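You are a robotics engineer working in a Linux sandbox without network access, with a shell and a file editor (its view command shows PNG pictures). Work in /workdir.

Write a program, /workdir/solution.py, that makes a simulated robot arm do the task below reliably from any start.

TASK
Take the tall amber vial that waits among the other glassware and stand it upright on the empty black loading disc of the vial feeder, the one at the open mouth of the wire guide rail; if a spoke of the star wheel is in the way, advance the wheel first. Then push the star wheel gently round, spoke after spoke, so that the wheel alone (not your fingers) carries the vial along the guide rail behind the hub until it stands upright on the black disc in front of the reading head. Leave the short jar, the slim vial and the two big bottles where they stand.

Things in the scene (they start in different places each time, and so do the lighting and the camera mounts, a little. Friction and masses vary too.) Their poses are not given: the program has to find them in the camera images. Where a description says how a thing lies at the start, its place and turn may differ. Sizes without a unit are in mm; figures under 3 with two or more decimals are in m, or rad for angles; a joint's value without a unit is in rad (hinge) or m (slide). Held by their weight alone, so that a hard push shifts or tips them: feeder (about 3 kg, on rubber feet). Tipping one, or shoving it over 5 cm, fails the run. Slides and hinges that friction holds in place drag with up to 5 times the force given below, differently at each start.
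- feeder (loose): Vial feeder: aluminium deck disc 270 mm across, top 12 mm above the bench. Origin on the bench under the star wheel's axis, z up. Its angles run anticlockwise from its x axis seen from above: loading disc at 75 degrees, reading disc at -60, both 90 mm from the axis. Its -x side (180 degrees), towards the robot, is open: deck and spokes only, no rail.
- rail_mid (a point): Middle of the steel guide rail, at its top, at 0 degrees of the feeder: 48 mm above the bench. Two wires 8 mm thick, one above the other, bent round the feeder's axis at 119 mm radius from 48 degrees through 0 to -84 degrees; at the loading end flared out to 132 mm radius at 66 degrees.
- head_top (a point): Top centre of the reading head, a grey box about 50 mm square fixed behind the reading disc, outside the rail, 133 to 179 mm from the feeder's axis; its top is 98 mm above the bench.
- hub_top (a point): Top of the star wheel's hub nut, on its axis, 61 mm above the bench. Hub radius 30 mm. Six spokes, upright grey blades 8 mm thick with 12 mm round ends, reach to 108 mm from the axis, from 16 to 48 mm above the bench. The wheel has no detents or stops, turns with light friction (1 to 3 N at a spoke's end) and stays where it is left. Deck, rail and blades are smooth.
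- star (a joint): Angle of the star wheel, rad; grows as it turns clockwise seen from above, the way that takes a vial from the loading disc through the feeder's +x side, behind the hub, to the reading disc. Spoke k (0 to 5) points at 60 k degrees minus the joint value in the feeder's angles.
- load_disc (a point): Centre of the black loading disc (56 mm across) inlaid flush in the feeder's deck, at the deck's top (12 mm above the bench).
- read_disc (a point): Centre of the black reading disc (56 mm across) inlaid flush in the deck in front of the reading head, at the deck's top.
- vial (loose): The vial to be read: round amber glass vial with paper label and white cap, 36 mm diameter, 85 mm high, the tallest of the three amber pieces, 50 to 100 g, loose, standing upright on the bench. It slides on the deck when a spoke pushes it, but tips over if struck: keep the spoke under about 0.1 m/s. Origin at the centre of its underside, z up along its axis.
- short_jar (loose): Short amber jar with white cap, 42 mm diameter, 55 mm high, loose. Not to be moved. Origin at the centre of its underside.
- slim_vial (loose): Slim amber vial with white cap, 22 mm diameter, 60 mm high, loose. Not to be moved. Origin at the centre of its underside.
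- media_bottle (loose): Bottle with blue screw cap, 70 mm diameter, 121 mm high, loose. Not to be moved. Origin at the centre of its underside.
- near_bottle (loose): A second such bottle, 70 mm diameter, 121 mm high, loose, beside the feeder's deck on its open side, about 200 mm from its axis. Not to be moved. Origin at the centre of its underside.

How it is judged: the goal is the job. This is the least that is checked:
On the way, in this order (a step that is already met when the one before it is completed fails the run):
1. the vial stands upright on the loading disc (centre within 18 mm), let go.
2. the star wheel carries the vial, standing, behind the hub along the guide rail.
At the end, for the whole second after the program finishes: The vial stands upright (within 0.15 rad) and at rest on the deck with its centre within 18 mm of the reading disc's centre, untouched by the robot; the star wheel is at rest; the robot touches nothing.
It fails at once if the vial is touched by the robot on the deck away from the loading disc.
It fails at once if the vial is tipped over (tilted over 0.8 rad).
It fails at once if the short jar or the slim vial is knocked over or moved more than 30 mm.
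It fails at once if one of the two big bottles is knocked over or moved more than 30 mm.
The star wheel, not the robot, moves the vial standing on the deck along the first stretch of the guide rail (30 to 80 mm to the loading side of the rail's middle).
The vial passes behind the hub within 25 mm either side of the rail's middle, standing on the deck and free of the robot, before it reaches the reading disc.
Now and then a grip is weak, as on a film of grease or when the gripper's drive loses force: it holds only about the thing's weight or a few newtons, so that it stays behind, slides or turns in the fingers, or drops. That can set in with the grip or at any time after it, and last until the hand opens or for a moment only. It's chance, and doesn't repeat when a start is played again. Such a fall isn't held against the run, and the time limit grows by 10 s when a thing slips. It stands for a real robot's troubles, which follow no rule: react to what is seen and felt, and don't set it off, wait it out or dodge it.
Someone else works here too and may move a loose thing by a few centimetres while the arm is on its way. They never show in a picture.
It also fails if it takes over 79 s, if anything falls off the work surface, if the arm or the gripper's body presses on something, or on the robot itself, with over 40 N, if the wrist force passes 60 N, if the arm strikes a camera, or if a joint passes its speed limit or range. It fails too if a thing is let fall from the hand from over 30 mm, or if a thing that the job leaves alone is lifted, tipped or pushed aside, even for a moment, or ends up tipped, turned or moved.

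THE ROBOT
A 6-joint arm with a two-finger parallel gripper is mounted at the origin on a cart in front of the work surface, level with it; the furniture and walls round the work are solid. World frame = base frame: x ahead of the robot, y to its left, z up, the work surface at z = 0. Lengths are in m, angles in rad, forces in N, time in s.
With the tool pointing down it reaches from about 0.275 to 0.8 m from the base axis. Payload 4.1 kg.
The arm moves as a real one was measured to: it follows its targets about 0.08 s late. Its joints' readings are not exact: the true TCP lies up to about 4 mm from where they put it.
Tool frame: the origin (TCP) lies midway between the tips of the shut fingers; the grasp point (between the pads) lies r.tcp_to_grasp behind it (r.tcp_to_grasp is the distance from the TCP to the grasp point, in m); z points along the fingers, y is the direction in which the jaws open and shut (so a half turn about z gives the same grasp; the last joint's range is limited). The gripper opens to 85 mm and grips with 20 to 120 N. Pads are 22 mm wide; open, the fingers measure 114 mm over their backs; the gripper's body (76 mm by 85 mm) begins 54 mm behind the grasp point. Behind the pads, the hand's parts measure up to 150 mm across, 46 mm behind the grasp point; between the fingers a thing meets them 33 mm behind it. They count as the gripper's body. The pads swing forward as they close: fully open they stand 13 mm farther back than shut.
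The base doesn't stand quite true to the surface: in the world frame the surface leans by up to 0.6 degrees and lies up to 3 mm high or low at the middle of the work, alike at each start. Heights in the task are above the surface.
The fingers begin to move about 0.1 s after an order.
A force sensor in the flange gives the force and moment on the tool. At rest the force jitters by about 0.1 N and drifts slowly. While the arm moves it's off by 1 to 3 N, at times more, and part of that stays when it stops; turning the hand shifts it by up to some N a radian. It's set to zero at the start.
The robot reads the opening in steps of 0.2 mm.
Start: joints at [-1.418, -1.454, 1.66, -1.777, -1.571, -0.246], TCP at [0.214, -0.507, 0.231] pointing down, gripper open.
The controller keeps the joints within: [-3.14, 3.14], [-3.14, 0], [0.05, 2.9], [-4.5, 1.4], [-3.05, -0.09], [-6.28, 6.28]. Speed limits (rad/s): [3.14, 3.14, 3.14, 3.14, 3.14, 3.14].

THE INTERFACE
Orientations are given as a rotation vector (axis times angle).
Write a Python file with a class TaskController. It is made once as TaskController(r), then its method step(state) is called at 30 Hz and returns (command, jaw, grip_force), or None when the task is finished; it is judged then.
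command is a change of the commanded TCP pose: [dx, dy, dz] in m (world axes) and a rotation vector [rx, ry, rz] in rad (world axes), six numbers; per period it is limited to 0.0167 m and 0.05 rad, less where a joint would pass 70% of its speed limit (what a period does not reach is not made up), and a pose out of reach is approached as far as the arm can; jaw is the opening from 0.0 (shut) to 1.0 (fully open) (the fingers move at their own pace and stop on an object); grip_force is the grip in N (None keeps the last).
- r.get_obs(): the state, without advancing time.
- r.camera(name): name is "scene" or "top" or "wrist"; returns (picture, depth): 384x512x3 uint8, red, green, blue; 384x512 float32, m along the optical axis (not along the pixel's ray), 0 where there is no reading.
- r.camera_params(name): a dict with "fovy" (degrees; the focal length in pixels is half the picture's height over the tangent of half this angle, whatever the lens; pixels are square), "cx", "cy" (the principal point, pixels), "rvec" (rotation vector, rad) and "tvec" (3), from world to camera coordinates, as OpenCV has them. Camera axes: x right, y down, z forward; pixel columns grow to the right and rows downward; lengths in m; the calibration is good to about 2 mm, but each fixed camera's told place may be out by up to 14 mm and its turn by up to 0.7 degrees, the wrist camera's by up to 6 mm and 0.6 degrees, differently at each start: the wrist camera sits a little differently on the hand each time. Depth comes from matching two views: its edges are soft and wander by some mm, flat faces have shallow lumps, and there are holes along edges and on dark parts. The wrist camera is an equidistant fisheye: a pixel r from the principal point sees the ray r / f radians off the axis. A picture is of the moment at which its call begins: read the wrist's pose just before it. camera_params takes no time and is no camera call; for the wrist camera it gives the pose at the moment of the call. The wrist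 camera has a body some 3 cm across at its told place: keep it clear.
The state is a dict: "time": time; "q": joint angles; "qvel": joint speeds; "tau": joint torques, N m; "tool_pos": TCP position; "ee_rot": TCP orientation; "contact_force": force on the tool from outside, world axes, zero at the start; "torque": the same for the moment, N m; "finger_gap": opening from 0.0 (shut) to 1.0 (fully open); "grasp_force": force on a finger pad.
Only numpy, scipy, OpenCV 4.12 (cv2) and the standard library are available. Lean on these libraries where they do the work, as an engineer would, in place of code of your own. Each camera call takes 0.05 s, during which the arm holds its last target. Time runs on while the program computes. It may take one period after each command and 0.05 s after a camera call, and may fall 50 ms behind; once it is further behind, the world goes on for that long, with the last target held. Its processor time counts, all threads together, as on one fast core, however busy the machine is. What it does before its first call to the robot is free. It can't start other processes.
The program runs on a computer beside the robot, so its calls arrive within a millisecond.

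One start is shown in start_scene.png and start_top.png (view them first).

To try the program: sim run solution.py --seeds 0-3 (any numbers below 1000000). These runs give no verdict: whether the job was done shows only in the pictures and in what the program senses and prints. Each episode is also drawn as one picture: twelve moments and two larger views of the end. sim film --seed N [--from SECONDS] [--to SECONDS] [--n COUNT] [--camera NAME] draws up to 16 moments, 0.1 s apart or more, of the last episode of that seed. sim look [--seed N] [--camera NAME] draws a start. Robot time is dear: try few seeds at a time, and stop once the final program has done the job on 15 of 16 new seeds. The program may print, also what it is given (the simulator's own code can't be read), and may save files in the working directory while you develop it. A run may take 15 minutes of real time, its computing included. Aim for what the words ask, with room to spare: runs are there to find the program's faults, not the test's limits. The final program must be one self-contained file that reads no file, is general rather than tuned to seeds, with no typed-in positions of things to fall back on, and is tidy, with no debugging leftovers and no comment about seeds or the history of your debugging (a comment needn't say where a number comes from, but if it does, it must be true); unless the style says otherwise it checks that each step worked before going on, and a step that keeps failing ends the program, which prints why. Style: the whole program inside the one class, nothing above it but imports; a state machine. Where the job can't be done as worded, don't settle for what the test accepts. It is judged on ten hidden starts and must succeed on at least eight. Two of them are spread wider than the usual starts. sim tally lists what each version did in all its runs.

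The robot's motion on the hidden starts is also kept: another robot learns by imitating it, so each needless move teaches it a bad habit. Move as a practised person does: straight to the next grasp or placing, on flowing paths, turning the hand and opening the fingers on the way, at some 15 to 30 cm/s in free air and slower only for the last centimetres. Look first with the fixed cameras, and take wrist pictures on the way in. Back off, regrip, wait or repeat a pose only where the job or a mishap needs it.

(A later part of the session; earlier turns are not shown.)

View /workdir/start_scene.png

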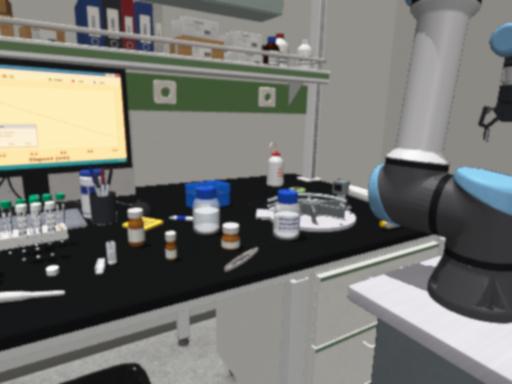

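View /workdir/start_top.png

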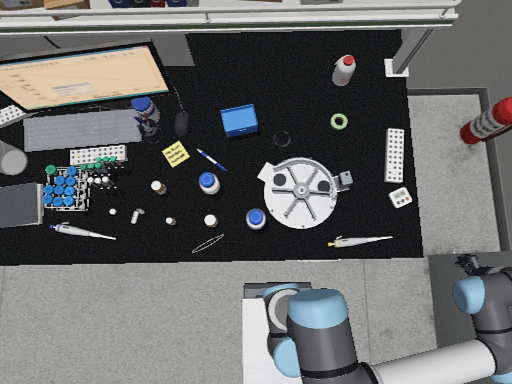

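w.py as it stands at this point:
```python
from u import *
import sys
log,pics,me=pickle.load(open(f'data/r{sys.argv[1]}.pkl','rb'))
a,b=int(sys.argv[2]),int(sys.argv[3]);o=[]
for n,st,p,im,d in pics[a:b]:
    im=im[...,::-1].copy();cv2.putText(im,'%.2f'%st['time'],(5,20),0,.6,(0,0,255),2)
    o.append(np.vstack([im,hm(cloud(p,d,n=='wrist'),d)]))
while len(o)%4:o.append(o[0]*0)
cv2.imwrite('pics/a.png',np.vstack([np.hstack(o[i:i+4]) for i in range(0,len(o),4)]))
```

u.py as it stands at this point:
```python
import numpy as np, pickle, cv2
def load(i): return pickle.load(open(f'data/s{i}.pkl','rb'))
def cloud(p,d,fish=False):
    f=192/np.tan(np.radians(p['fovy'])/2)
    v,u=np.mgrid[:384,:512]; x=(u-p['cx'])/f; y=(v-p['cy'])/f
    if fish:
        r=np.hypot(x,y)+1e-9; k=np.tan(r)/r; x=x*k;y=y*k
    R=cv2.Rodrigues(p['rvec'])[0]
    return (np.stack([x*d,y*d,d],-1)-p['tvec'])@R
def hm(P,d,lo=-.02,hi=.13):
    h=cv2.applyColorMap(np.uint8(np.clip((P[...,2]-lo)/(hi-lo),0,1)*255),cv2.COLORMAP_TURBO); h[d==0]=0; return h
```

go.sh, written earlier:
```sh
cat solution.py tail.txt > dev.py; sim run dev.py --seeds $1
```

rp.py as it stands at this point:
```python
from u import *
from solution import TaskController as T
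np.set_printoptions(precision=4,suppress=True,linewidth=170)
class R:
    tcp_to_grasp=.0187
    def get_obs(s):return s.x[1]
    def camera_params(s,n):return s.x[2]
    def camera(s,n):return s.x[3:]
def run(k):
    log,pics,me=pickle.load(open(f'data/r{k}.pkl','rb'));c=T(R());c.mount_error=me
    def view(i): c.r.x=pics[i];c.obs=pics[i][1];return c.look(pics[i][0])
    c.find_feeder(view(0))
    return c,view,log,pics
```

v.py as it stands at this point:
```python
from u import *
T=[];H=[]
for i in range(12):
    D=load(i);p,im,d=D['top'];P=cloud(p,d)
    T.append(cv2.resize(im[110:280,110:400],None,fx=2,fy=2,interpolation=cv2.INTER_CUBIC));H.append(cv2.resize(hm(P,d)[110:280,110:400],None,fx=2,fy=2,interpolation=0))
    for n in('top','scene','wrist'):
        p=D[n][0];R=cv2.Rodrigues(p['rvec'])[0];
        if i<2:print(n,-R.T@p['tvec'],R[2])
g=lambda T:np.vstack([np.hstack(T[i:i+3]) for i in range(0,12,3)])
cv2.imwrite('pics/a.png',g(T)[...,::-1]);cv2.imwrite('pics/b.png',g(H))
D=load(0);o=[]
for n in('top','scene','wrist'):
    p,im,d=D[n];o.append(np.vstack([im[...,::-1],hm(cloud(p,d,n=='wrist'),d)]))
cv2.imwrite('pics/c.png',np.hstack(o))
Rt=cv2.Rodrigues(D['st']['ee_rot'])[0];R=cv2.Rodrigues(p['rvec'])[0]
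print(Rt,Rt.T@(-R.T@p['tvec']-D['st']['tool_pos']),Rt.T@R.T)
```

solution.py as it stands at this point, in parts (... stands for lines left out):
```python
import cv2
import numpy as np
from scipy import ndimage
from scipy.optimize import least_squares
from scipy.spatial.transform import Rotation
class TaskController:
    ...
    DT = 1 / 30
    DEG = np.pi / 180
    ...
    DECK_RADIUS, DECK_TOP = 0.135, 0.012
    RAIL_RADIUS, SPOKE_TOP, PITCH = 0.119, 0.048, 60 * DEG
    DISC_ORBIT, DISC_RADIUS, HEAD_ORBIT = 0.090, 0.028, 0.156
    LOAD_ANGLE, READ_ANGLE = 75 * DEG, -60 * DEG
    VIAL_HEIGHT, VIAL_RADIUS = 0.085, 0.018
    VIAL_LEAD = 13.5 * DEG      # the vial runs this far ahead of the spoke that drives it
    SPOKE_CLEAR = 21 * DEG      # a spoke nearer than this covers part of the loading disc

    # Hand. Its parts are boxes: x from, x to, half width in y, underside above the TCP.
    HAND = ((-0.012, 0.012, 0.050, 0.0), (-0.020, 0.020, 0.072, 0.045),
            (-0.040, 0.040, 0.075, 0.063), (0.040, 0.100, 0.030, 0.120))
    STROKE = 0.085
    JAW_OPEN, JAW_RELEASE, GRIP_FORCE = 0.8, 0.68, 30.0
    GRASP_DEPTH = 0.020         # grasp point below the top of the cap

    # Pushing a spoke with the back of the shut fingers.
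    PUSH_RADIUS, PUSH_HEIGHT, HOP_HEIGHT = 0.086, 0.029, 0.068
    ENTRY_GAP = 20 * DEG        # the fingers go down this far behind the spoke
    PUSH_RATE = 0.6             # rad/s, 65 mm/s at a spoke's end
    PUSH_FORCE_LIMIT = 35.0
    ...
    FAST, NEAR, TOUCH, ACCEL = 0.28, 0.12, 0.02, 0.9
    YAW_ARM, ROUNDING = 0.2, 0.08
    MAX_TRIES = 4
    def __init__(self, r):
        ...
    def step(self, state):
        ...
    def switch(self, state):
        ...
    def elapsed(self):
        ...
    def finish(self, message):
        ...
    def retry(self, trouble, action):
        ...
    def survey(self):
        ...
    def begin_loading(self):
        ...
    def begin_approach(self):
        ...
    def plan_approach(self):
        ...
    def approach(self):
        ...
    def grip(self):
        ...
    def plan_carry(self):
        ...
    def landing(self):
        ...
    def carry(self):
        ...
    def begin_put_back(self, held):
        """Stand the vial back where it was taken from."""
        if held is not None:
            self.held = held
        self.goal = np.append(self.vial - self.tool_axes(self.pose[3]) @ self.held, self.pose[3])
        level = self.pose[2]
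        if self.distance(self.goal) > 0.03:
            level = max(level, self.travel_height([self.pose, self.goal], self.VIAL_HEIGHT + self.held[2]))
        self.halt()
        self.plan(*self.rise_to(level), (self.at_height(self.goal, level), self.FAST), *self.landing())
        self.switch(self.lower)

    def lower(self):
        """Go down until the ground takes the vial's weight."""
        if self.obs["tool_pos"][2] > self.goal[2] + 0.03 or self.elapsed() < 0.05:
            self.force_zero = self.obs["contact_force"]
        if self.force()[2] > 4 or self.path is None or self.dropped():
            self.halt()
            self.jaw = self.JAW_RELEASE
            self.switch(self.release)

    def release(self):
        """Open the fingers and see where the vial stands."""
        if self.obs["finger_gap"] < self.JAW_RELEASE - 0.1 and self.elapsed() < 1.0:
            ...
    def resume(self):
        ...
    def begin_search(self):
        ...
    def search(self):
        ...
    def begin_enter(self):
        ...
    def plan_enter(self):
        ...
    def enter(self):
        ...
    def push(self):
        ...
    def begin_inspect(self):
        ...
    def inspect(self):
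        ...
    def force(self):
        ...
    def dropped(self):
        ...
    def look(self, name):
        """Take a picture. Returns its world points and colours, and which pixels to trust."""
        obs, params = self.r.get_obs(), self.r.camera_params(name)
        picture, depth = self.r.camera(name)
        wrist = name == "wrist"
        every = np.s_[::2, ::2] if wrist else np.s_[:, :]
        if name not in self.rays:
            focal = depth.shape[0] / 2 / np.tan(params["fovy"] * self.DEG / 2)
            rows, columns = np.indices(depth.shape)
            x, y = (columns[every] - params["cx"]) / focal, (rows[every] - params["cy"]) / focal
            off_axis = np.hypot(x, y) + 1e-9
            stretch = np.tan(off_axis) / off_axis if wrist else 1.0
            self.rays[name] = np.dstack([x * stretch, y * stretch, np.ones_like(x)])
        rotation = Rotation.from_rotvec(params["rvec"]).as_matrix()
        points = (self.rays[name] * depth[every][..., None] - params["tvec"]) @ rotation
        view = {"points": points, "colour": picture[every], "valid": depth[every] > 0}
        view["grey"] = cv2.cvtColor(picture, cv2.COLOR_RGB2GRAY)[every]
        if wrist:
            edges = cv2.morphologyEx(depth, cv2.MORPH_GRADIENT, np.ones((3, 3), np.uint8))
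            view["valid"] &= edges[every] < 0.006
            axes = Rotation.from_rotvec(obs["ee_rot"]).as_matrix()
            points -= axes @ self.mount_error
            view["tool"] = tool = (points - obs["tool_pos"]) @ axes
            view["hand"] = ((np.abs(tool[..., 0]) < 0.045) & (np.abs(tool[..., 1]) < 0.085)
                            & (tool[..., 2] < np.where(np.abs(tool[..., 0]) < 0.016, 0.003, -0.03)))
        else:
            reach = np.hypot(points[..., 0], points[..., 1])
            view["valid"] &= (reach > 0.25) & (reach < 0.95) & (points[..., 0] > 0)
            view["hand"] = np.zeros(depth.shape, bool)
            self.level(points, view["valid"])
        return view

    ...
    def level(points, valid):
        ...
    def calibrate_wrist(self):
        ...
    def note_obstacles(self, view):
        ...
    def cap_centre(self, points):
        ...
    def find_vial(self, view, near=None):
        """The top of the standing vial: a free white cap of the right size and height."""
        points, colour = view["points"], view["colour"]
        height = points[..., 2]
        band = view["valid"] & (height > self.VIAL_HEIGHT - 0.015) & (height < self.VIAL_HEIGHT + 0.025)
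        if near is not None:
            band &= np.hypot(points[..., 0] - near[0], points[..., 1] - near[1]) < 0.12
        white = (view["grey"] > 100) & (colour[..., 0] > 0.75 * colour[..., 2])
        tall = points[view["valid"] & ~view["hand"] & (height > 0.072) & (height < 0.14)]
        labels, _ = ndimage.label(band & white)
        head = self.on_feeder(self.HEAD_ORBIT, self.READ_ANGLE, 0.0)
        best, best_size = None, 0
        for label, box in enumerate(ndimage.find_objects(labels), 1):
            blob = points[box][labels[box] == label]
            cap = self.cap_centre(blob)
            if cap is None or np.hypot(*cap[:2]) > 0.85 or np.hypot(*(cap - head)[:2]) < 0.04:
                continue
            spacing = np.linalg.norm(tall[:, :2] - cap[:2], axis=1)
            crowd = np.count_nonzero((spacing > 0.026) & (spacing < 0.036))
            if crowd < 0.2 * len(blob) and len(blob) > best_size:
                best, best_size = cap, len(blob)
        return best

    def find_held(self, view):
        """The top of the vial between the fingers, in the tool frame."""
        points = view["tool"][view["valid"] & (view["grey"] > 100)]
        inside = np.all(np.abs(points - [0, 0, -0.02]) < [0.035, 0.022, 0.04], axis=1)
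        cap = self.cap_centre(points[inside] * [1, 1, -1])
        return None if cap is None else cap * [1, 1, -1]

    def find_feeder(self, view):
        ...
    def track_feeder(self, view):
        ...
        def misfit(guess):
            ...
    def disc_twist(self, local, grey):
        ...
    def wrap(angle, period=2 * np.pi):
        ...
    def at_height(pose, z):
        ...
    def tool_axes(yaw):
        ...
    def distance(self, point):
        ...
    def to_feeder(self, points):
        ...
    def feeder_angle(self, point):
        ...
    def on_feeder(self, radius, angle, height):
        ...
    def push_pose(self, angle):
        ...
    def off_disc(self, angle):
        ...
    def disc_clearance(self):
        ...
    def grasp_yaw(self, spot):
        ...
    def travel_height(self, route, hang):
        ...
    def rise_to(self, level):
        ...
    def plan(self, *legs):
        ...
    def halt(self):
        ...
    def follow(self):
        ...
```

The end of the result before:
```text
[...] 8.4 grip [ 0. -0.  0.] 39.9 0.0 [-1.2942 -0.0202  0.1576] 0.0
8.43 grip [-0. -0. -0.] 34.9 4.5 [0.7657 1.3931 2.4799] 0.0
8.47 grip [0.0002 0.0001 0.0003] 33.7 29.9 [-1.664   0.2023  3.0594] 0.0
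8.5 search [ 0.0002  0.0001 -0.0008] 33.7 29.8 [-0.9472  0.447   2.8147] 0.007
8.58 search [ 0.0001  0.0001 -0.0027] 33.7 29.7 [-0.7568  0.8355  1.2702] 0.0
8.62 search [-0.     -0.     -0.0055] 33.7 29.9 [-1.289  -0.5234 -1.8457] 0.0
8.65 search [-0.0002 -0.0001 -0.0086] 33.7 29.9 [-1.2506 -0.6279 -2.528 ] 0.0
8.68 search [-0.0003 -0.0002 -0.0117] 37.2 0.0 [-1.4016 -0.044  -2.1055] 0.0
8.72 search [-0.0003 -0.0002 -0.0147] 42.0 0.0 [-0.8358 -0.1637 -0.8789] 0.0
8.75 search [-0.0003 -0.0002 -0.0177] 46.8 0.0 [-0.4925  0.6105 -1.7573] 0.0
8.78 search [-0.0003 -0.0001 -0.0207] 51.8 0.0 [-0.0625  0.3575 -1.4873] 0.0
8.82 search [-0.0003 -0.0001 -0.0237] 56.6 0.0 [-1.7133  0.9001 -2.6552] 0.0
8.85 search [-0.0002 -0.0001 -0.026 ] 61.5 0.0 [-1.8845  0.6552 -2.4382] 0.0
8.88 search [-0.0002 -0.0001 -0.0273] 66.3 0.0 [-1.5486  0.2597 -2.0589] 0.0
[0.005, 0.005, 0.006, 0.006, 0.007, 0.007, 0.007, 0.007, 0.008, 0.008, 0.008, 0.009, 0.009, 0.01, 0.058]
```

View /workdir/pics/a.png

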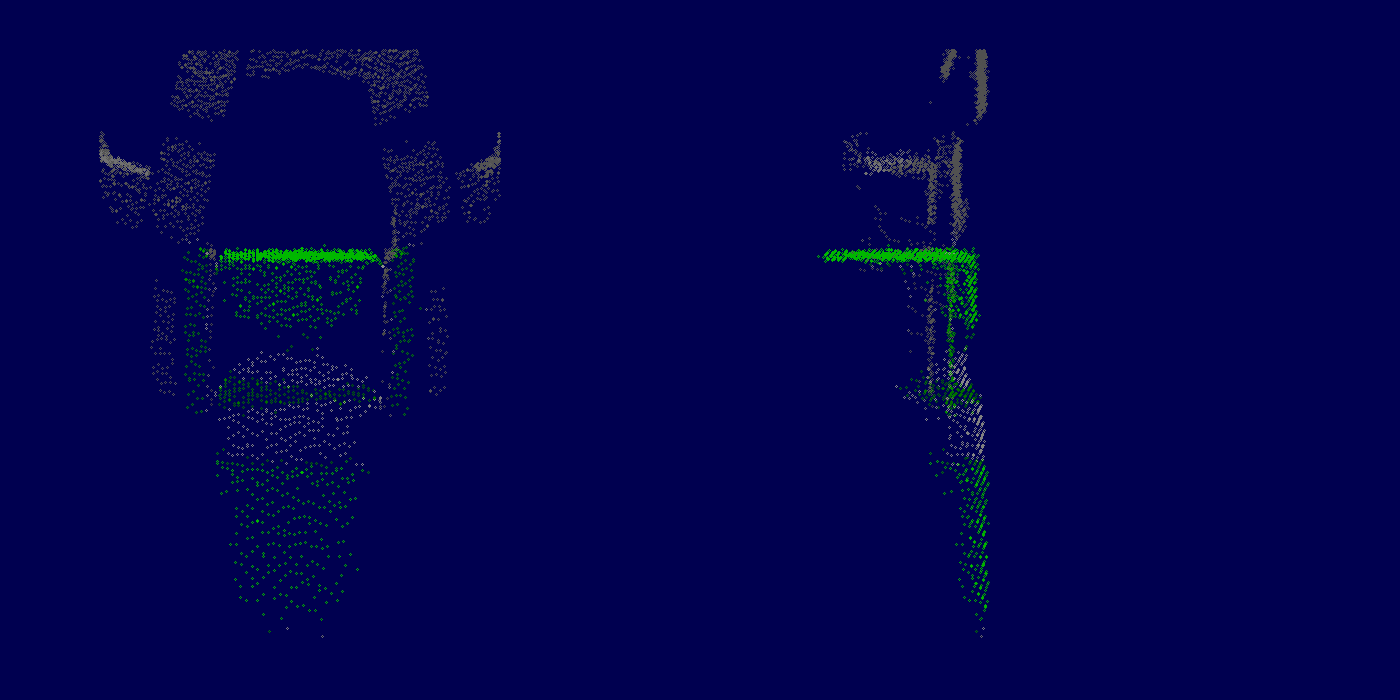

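```bash
cd /workdir; python3 - <<'E'
s=open('solution.py').read()
def R(a,b):
    global s
    assert a in s,a
    s=s.replace(a,b)
R('''            view["tool"] = tool = (points - obs["tool_pos"]) @ axes
            view["hand"] = ((np.abs(tool[..., 0]) < 0.045) & (np.abs(tool[..., 1]) < 0.085)
                            & (tool[..., 2] < np.where(np.abs(tool[..., 0]) < 0.016, 0.003, -0.03)))
''','''            view["tool"] = tool = (points - obs["tool_pos"]) @ axes
            x, y, z = np.abs(tool[..., 0]), np.abs(tool[..., 1]), tool[..., 2]
            between = (y < obs["finger_gap"] * self.STROKE / 2 - 0.003) & (z > -0.055)
            view["hand"] = (x < 0.045) & (y < 0.085) & (z < np.where(x < 0.016, 0.003, -0.03)) & ~between
''')
R('band = view["valid"] & (height > self.VIAL_HEIGHT - 0.015) & (height < self.VIAL_HEIGHT + 0.025)','solid = view["valid"] & ~view["hand"]\n        band = solid & (height > self.VIAL_HEIGHT - 0.015) & (height < self.VIAL_HEIGHT + 0.025)')
R('points[view["valid"] & ~view["hand"] & (height > 0.072)','points[solid & (height > 0.072)')
R('(view["grey"] > 100) & (colour','(view["grey"] > 85) & (colour')
R('view["tool"][view["valid"] & (view["grey"] > 100)]','view["tool"][view["valid"] & ~view["hand"] & (view["grey"] > 85)]')
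R('[0.035, 0.022, 0.04]','[0.035, 0.016, 0.04]')
R('GRASP_DEPTH = 0.020','GRASP_DEPTH = 0.026')
R('''        self.halt()
        self.plan((self.at_height(self.pose, 0.22), self.FAST))
        self.switch(self.search)
''','''        self.halt()
        self.switch(self.open_hand)

    def open_hand(self):
        if self.obs["finger_gap"] > self.JAW_RELEASE or self.elapsed() > 1.0:
            self.plan((self.at_height(self.pose, 0.2), self.FAST))
            self.switch(self.search)
''')
open('solution.py','w').write(s)
E
sh go.sh 0-3
```

```text
seed 0: ran (23.15 s)
  peaks (forces smoothed over 0.04 s; joint_speed as a share of its limit): {'wrist_N': 12.77, 'joint_speed': 0.48}
  printed:
    0.00   feeder True [ 0.5741 -0.0294] hd -20.9 sp 14.3 lag 11.0 bench 0.0012
    0.00   vial [0.5031 0.3635 0.0826]
    0.00 > enter gap 85.1 F [0. 0. 0.]
    2.20   feeder True [ 0.5661 -0.0338] hd -20.4 sp 14.1 lag 11.0 bench -0.0026
    3.35 > push gap 0.0 F [ 0.9 -1.5  0.1]
    4.75   feeder True [ 0.5664 -0.0336] hd -21.2 sp -14.3 lag 11.0 bench -0.0021
    4.75 > approach gap -0.0 F [ 1.1 -3.1 -0.7]
    6.33   vial [0.496  0.3608 0.082 ]
    7.05   vial [0.4958 0.3619 0.0816]
    7.83 > grip gap 67.9 F [-0.1  0.4 -1. ]
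    8.23   held [-0.0002 -0.0004 -0.0447]
    8.23 > carry gap 34.3 F [0.4 0.5 2.3]
    8.52   held [-0.0006 -0.0001 -0.0447]
    9.93   held [-0.0001 -0.0001 -0.0447]
    9.93   feeder True [ 0.568 -0.031] hd -23.4 sp -12.3 lag 11.7 bench -0.0034
    9.93 > lower gap 34.3 F [-1.3  1.3 -2.4]
    11.55 > release gap 34.3 F [0.3 0.9 9.5]
    11.78   vial [0.6242 0.0398 0.0945]
    11.78 > enter gap 52.3 F [ 1.3 -0.2  1.7]
    13.03   feeder True [ 0.5665 -0.0327] hd -24.9 sp 109.1 lag 11.7 bench -0.0027
    13.85 > push gap 0.0 F [-1.2 -1.   0.3]
    16.65   feeder True [ 0.5663 -0.0336] hd -21.1 sp 26.9 lag 11.7 bench -0.0021
    16.65 > enter gap -0.0 F [ 1.2 -1.  -0. ]
    17.50   feeder True [ 0.5669 -0.0332] hd -21.4 sp 27.4 lag 11.5 bench -0.0023
    18.12 > push gap 0.0 F [-1.  -2.7  0.4]
    20.78   feeder True [ 0.5666 -0.0333] hd -23.1 sp -44.7 lag 11.5 bench -0.0021
    20.78 > inspect gap -0.0 F [ 0.3 -3.8  0.8]
    21.80   feeder True [ 0.5679 -0.0335] hd -21.5 sp -46.3 lag 11.6 bench -0.0026
    21.80   vial [ 0.5829 -0.1265  0.0944]
    Done: the vial stands 4 mm from the reading disc's centre.
    data/r2.pkl
seed 1: ran (22.82 s)
  peaks (forces smoothed over 0.04 s; joint_speed as a share of its limit): {'wrist_N': 14.89, 'joint_speed': 0.44}
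  printed:
    0.00   feeder True [ 0.5579 -0.0141] hd 20.4 sp -24.3 lag 11.0 bench 0.0009
    0.00   vial [0.5421 0.2297 0.0837]
    0.00 > enter gap 85.1 F [0. 0. 0.]
    2.57   feeder True [ 0.5649 -0.0376] hd 17.7 sp -21.8 lag 11.0 bench -0.0033
    4.08 > push gap 0.0 F [-0.6  0.3  0.2]
    6.18   feeder True [ 0.5656 -0.0368] hd 20.2 sp -77.1 lag 11.0 bench -0.0027
    6.18 > approach gap -0.0 F [-0.1 -8.5  1.6]
    7.53   vial [0.5554 0.2107 0.0809]
    8.25   vial [0.5554 0.2119 0.0812]
    9.00 > grip gap 67.9 F [ 1.  -0.4 -0.9]
    9.40   held [ 0.0003 -0.0001 -0.0447]
    9.40 > carry gap 34.3 F [ 1.5 -0.3  2.3]
    9.68   held [ 0.0001 -0.0001 -0.0447]
    10.27   held [ 0.0006  0.0001 -0.0447]
    10.27   feeder True [ 0.5658 -0.0338] hd 18.9 sp -75.9 lag 11.4 bench -0.0023
    10.27 > lower gap 34.3 F [ 1.9 -0.7 -0.2]
    11.32 > release gap 34.3 F [-0.5 -0.4  9.6]
    11.55   vial [0.5603 0.0559 0.0941]
    11.55 > enter gap 52.3 F [ 1.1 -0.8  1.1]
    12.80   feeder True [ 0.5658 -0.0364] hd 19.3 sp 103.6 lag 11.4 bench -0.0029
    13.62 > push gap 0.0 F [-1.9 -0.3 -0.7]
    16.32   feeder True [ 0.5654 -0.0368] hd 21.9 sp 26.4 lag 11.4 bench -0.0027
    16.32 > enter gap -0.0 F [ 2.  -9.1  0.4]
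    17.17   feeder True [ 0.5657 -0.0365] hd 21.9 sp 26.6 lag 11.4 bench -0.0029
    17.78 > push gap 0.0 F [-1.2  0.6  0.7]
    20.45   feeder True [ 0.5654 -0.0365] hd 19.7 sp -44.0 lag 11.4 bench -0.0026
    20.45 > inspect gap -0.0 F [-2.4 -9.   1.4]
    21.47   feeder True [ 0.566  -0.0367] hd 19.7 sp -43.8 lag 11.4 bench -0.0028
    21.47   vial [ 0.6412 -0.0932  0.0935]
    Done: the vial stands 7 mm from the reading disc's centre.
    data/r3.pkl
seed 2: ran (21.92 s)
  peaks (forces smoothed over 0.04 s; joint_speed as a share of its limit): {'wrist_N': 15.53, 'joint_speed': 0.48}; upsets: ['vial was moved 19 mm at 5.6 s']
  printed:
    0.00   feeder True [ 0.5477 -0.0214] hd -21.0 sp -1.5 lag 11.0 bench 0.0006
    0.00   vial [0.4924 0.3998 0.0855]
    0.00 > enter gap 85.1 F [0. 0. 0.]
    2.23   feeder True [ 0.5362 -0.0314] hd -18.8 sp -3.9 lag 11.0 bench -0.0030
    2.85 > push gap 0.0 F [-0.1 -0.5  0.1]
    3.72   feeder True [ 0.5356 -0.03  ] hd -18.3 sp -15.0 lag 11.0 bench -0.0021
    3.72 > approach gap -0.0 F [-3.5 -4.6  1.2]
    5.63   vial [0.501  0.3819 0.0809]
    6.38   vial [0.5006 0.3844 0.0815]
    7.13 > grip gap 67.9 F [ 0.5 -0.2 -0.1]
    7.53   held [ 0.     -0.0003 -0.0446]
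    7.53 > carry gap 34.1 F [ 0.4 -0.   2.8]
    7.82   held [ 0.0004 -0.0001 -0.0446]
    9.23   held [ 0.0003  0.     -0.0446]
    9.23   feeder True [ 0.5373 -0.0273] hd -21.0 sp -12.4 lag 11.5 bench -0.0011
    9.23 > lower gap 34.1 F [ 1.8  0.5 -1.2]
    10.42 > release gap 34.1 F [-1.8  1.1 11.5]
    10.65   vial [0.5907 0.0459 0.0943]
    10.65 > enter gap 52.3 F [-0.   0.1  0.8]
    11.87   feeder True [ 0.5371 -0.0297] hd -21.5 sp 107.9 lag 11.5 bench -0.0026
    12.68 > push gap 0.0 F [-1.5  0.8  0.3]
    15.45   feeder True [ 0.5353 -0.0299] hd -17.6 sp 26.1 lag 11.5 bench -0.0021
    15.45 > enter gap -0.0 F [-4.  -3.6  0.3]
    16.30   feeder True [ 0.5365 -0.0298] hd -17.4 sp 26.2 lag 11.4 bench -0.0023
    16.92 > push gap 0.0 F [-0.6 -1.7  1.1]
    19.55   feeder True [ 0.5355 -0.0294] hd -19.7 sp -44.3 lag 11.4 bench -0.0021
    19.55 > inspect gap -0.0 F [-5.9 -3.  -0.4]
    20.57   feeder True [ 0.5359 -0.03  ] hd -19.7 sp -44.1 lag 11.4 bench -0.0023
    20.57   vial [ 0.5577 -0.1216  0.0951]
    Done: the vial stands 7 mm from the reading disc's centre.
    data/r4.pkl
seed 3: ran (18.72 s)
  peaks (forces smoothed over 0.04 s; joint_speed as a share of its limit): {'wrist_N': 19.0, 'joint_speed': 0.46}; upsets: ['vial was moved 25 mm at 2.2 s']
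  printed:
    0.00   feeder True [ 0.5213 -0.1119] hd 3.5 sp -9.3 lag 11.0 bench 0.0010
    0.00   vial [0.4346 0.1748 0.0858]
    0.00 > approach gap 85.1 F [0. 0. 0.]
    2.63   vial [0.4233 0.201  0.0813]
    3.48   vial [0.4233 0.2016 0.0813]
    4.23 > grip gap 67.9 F [-0.4 -0.4 -0.8]
    4.63   held [ 0.0004 -0.0001 -0.0448]
    4.63 > carry gap 34.3 F [-0.9 -0.6  3.2]
    4.92   held [ 0.0004 -0.0004 -0.0448]
    5.83   held [ 0.0002 -0.0004 -0.0448]
    5.83   feeder True [ 0.5177 -0.1015] hd 2.7 sp -9.4 lag 11.0 bench -0.0032
    5.83 > lower gap 34.3 F [-0.7 -0.5 -1.6]
    6.85 > release gap 34.3 F [-2.7  0.7 13.2]
    7.08   vial [ 0.5379 -0.0141  0.094 ]
    7.08 > enter gap 52.3 F [-0.6 -0.6  1. ]
    8.43   feeder True [ 0.5176 -0.1039] hd 1.6 sp 112.1 lag 11.0 bench -0.0032
    9.28 > push gap 0.0 F [-0.5 -0.  -0.7]
    12.15   feeder True [ 0.5175 -0.1044] hd 5.4 sp 27.6 lag 11.0 bench -0.0028
    12.15 > enter gap -0.0 F [ 0.7 -1.8 -1.1]
    13.00   feeder True [ 0.518  -0.1039] hd 4.4 sp 28.8 lag 11.6 bench -0.0031
    13.62 > push gap 0.0 F [-0.2 -1.4  0.2]
    16.35   feeder True [ 0.5174 -0.1042] hd 2.9 sp -45.3 lag 11.6 bench -0.0028
    16.35 > inspect gap -0.0 F [ 0.7 -2.6 -0.2]
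    17.37   feeder True [ 0.5183 -0.1043] hd 5.2 sp -47.5 lag 11.6 bench -0.0032
    17.37   vial [ 0.5722 -0.1817  0.0935]
    Done: the vial stands 4 mm from the reading disc's centre.
    data/r1.pkl
seed 0 drawn, picture: /workdir/pics/film_17_0.png
seed 1 drawn, picture: /workdir/pics/film_17_1.png
seed 2 drawn, picture: /workdir/pics/film_17_2.png
seed 3 drawn, picture: /workdir/pics/film_17_3.png
4 run
```

View /workdir/pics/film_17_1.png

```bash
cd /workdir; python3 w.py 2 8 16
```

View /workdir/pics/a.png

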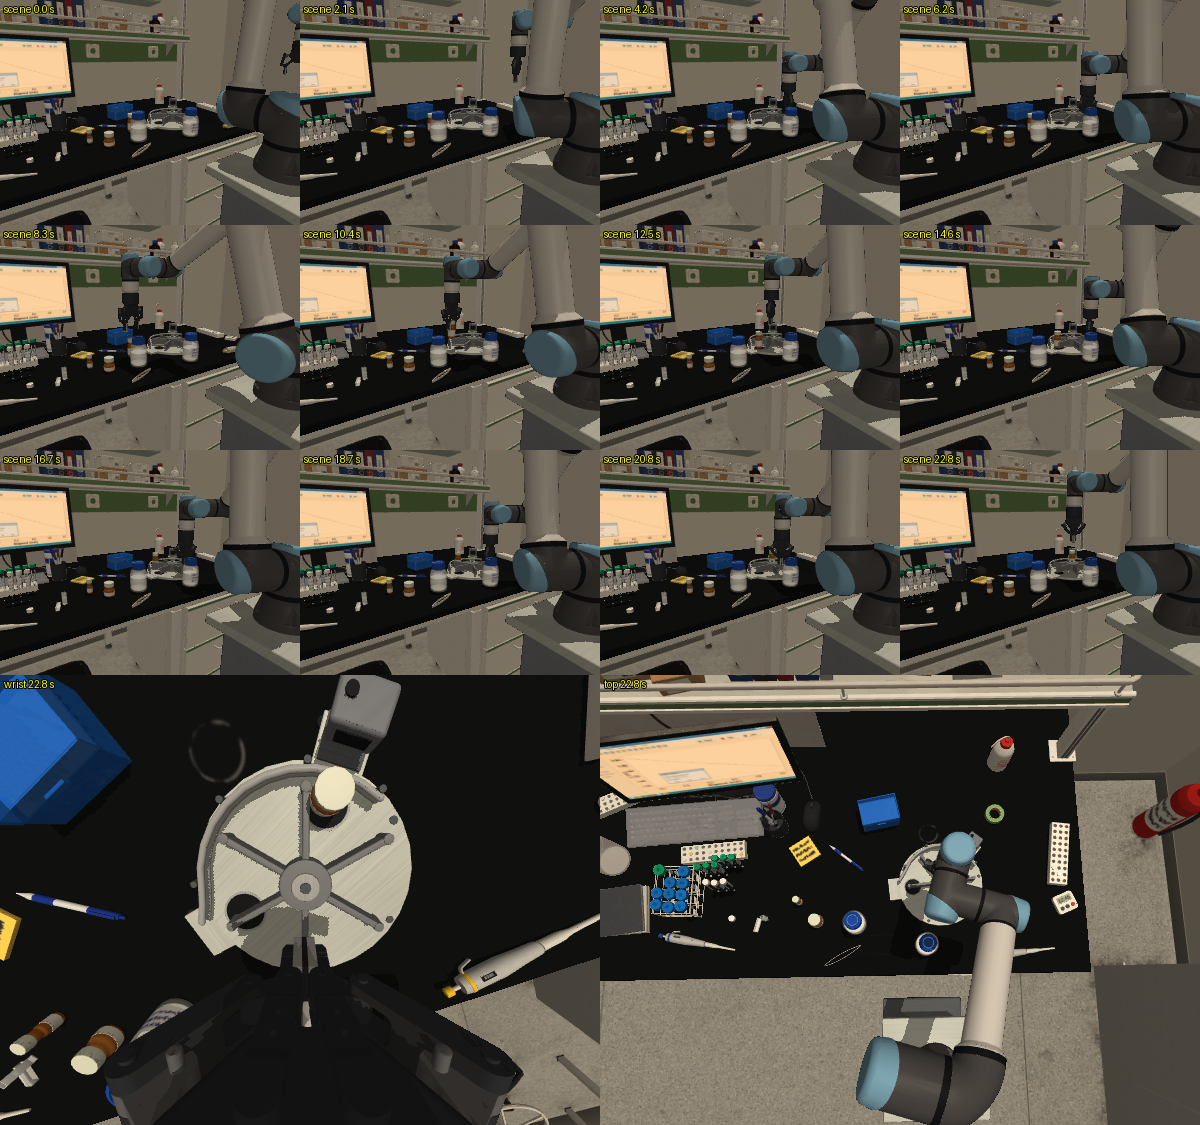

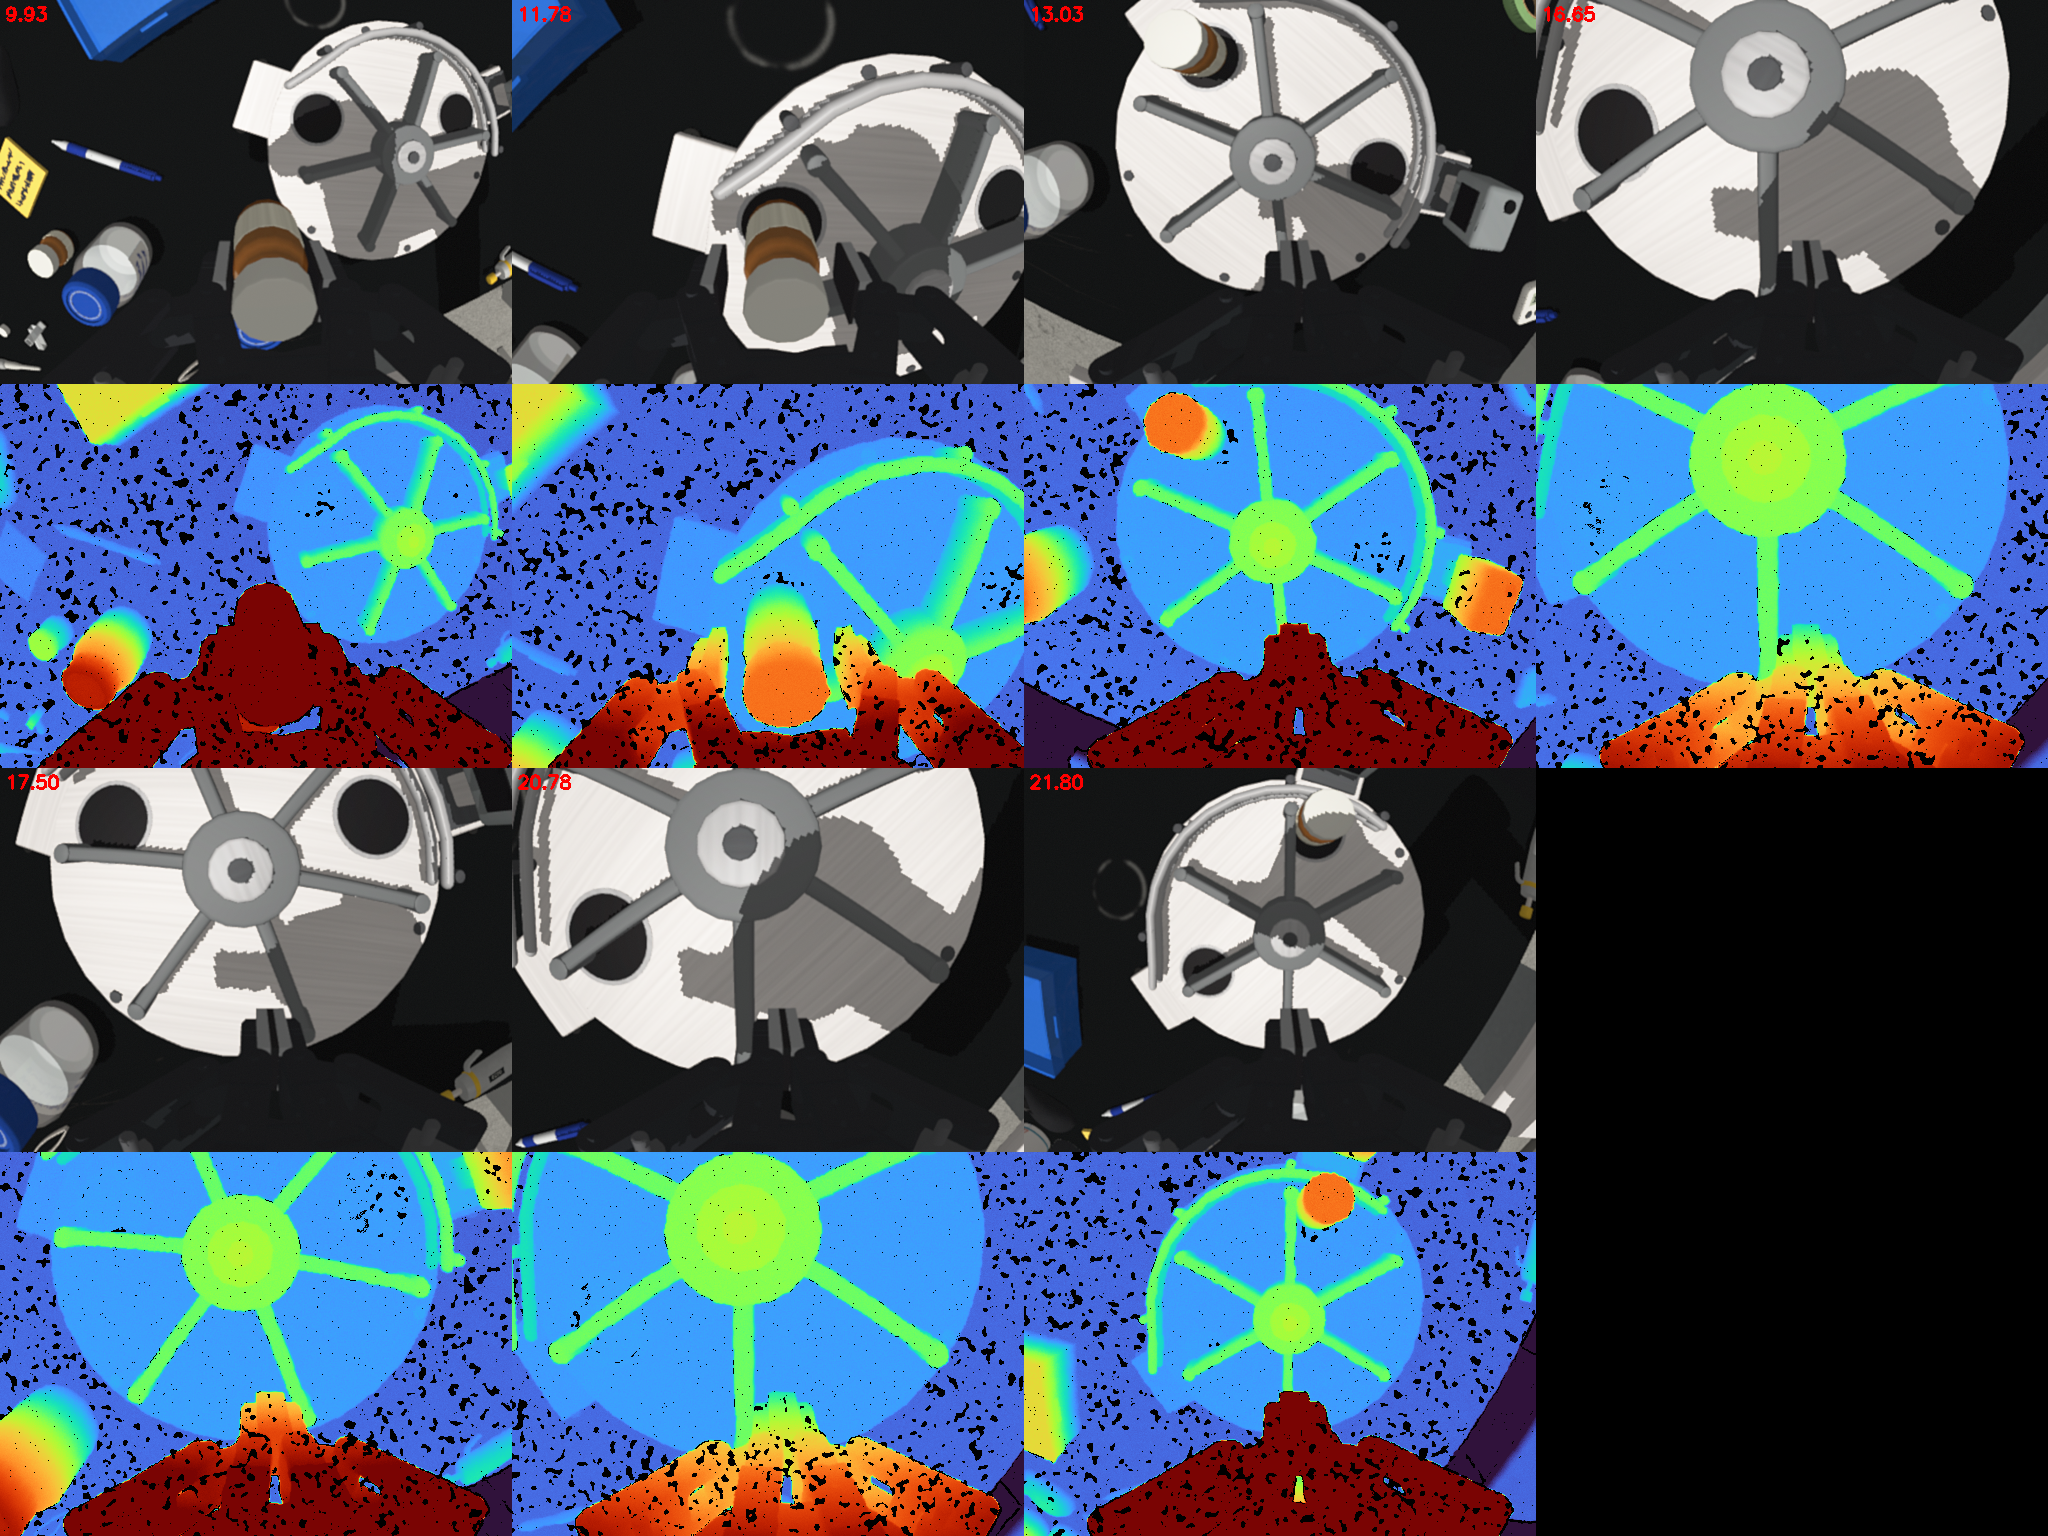

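```bash
cd /workdir; cat > o.py <<'E'
from rp import *
c,view,log,pics=run(2);o=[]
for i in (2,3,8,10,11,12,13,14):
    v=view(i);c.track_feeder(v);m=v['valid']&~v['hand'];P=v['points'][m];g=v['grey'][m];L=c.to_feeder(P);h=P[:,2]-c.bench
    im=np.full((480,480,3),(90,0,0),np.uint8);px=lambda z:(int(240+z.real*1700),int(240-z.imag*1700))
    for l,k,hh in zip(L,g,h):
        if abs(hh-.012)<.006: cv2.circle(im,px(l),1,(int(k),)*3,-1)
        elif abs(hh-.046)<.007: cv2.circle(im,px(l),1,(0,200,0),-1)
    for a in(c.LOAD_ANGLE,c.READ_ANGLE): cv2.circle(im,px(.09*np.exp(1j*a)),int(.028*1700),(0,0,255))
    cv2.circle(im,(240,240),int(.119*1700),(0,0,255))
    for k in range(6): cv2.line(im,(240,240),px(.108*np.exp(1j*(c.spoke+k*c.PITCH))),(0,0,255))
    cv2.putText(im,'%.1f'%np.degrees(c.heading),(5,20),0,.6,(0,255,255));o.append(im)
cv2.imwrite('pics/a.png',np.vstack([np.hstack(o[:4]),np.hstack(o[4:])]))
E
python3 o.py
cat > tr.py <<'E'
from u import *
import sys
O=[]
for k in sys.argv[1:]:
    log,pics,me=pickle.load(open(f'data/r{k}.pkl','rb'))
    t=np.array([l[0]['time'] for l in log]);P=np.array([l[0]['tool_pos'] for l in log]);yaw=np.array([l[1][3] for l in log]);F=np.array([np.linalg.norm(l[0]['contact_force']) for l in log])
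    v=np.linalg.norm(np.gradient(P,t,axis=0),axis=1);im=np.full((400,1900,3),255,np.uint8)
    pl=lambda x,y,c:cv2.polylines(im,[np.int32(np.c_[x,y])],False,c,1,cv2.LINE_AA)
    pl(330-P[:,1]*650,450-P[:,0]*650,(0,0,0));pl(330-P[:,1]*650,400-P[:,2]*650,(255,0,0))
    X=700+t/t[-1]*1190;pl(X,390-v*1000,(0,0,255));pl(X,390-P[:,2]*1000,(255,0,0));pl(X,80-yaw*50,(0,150,0));pl(X,390-F*5,(150,150,150));O.append(im)
cv2.imwrite('pics/b.png',np.vstack(O))
E
python3 tr.py 1 2 3
```

View /workdir/pics/a.png

View /workdir/pics/b.png

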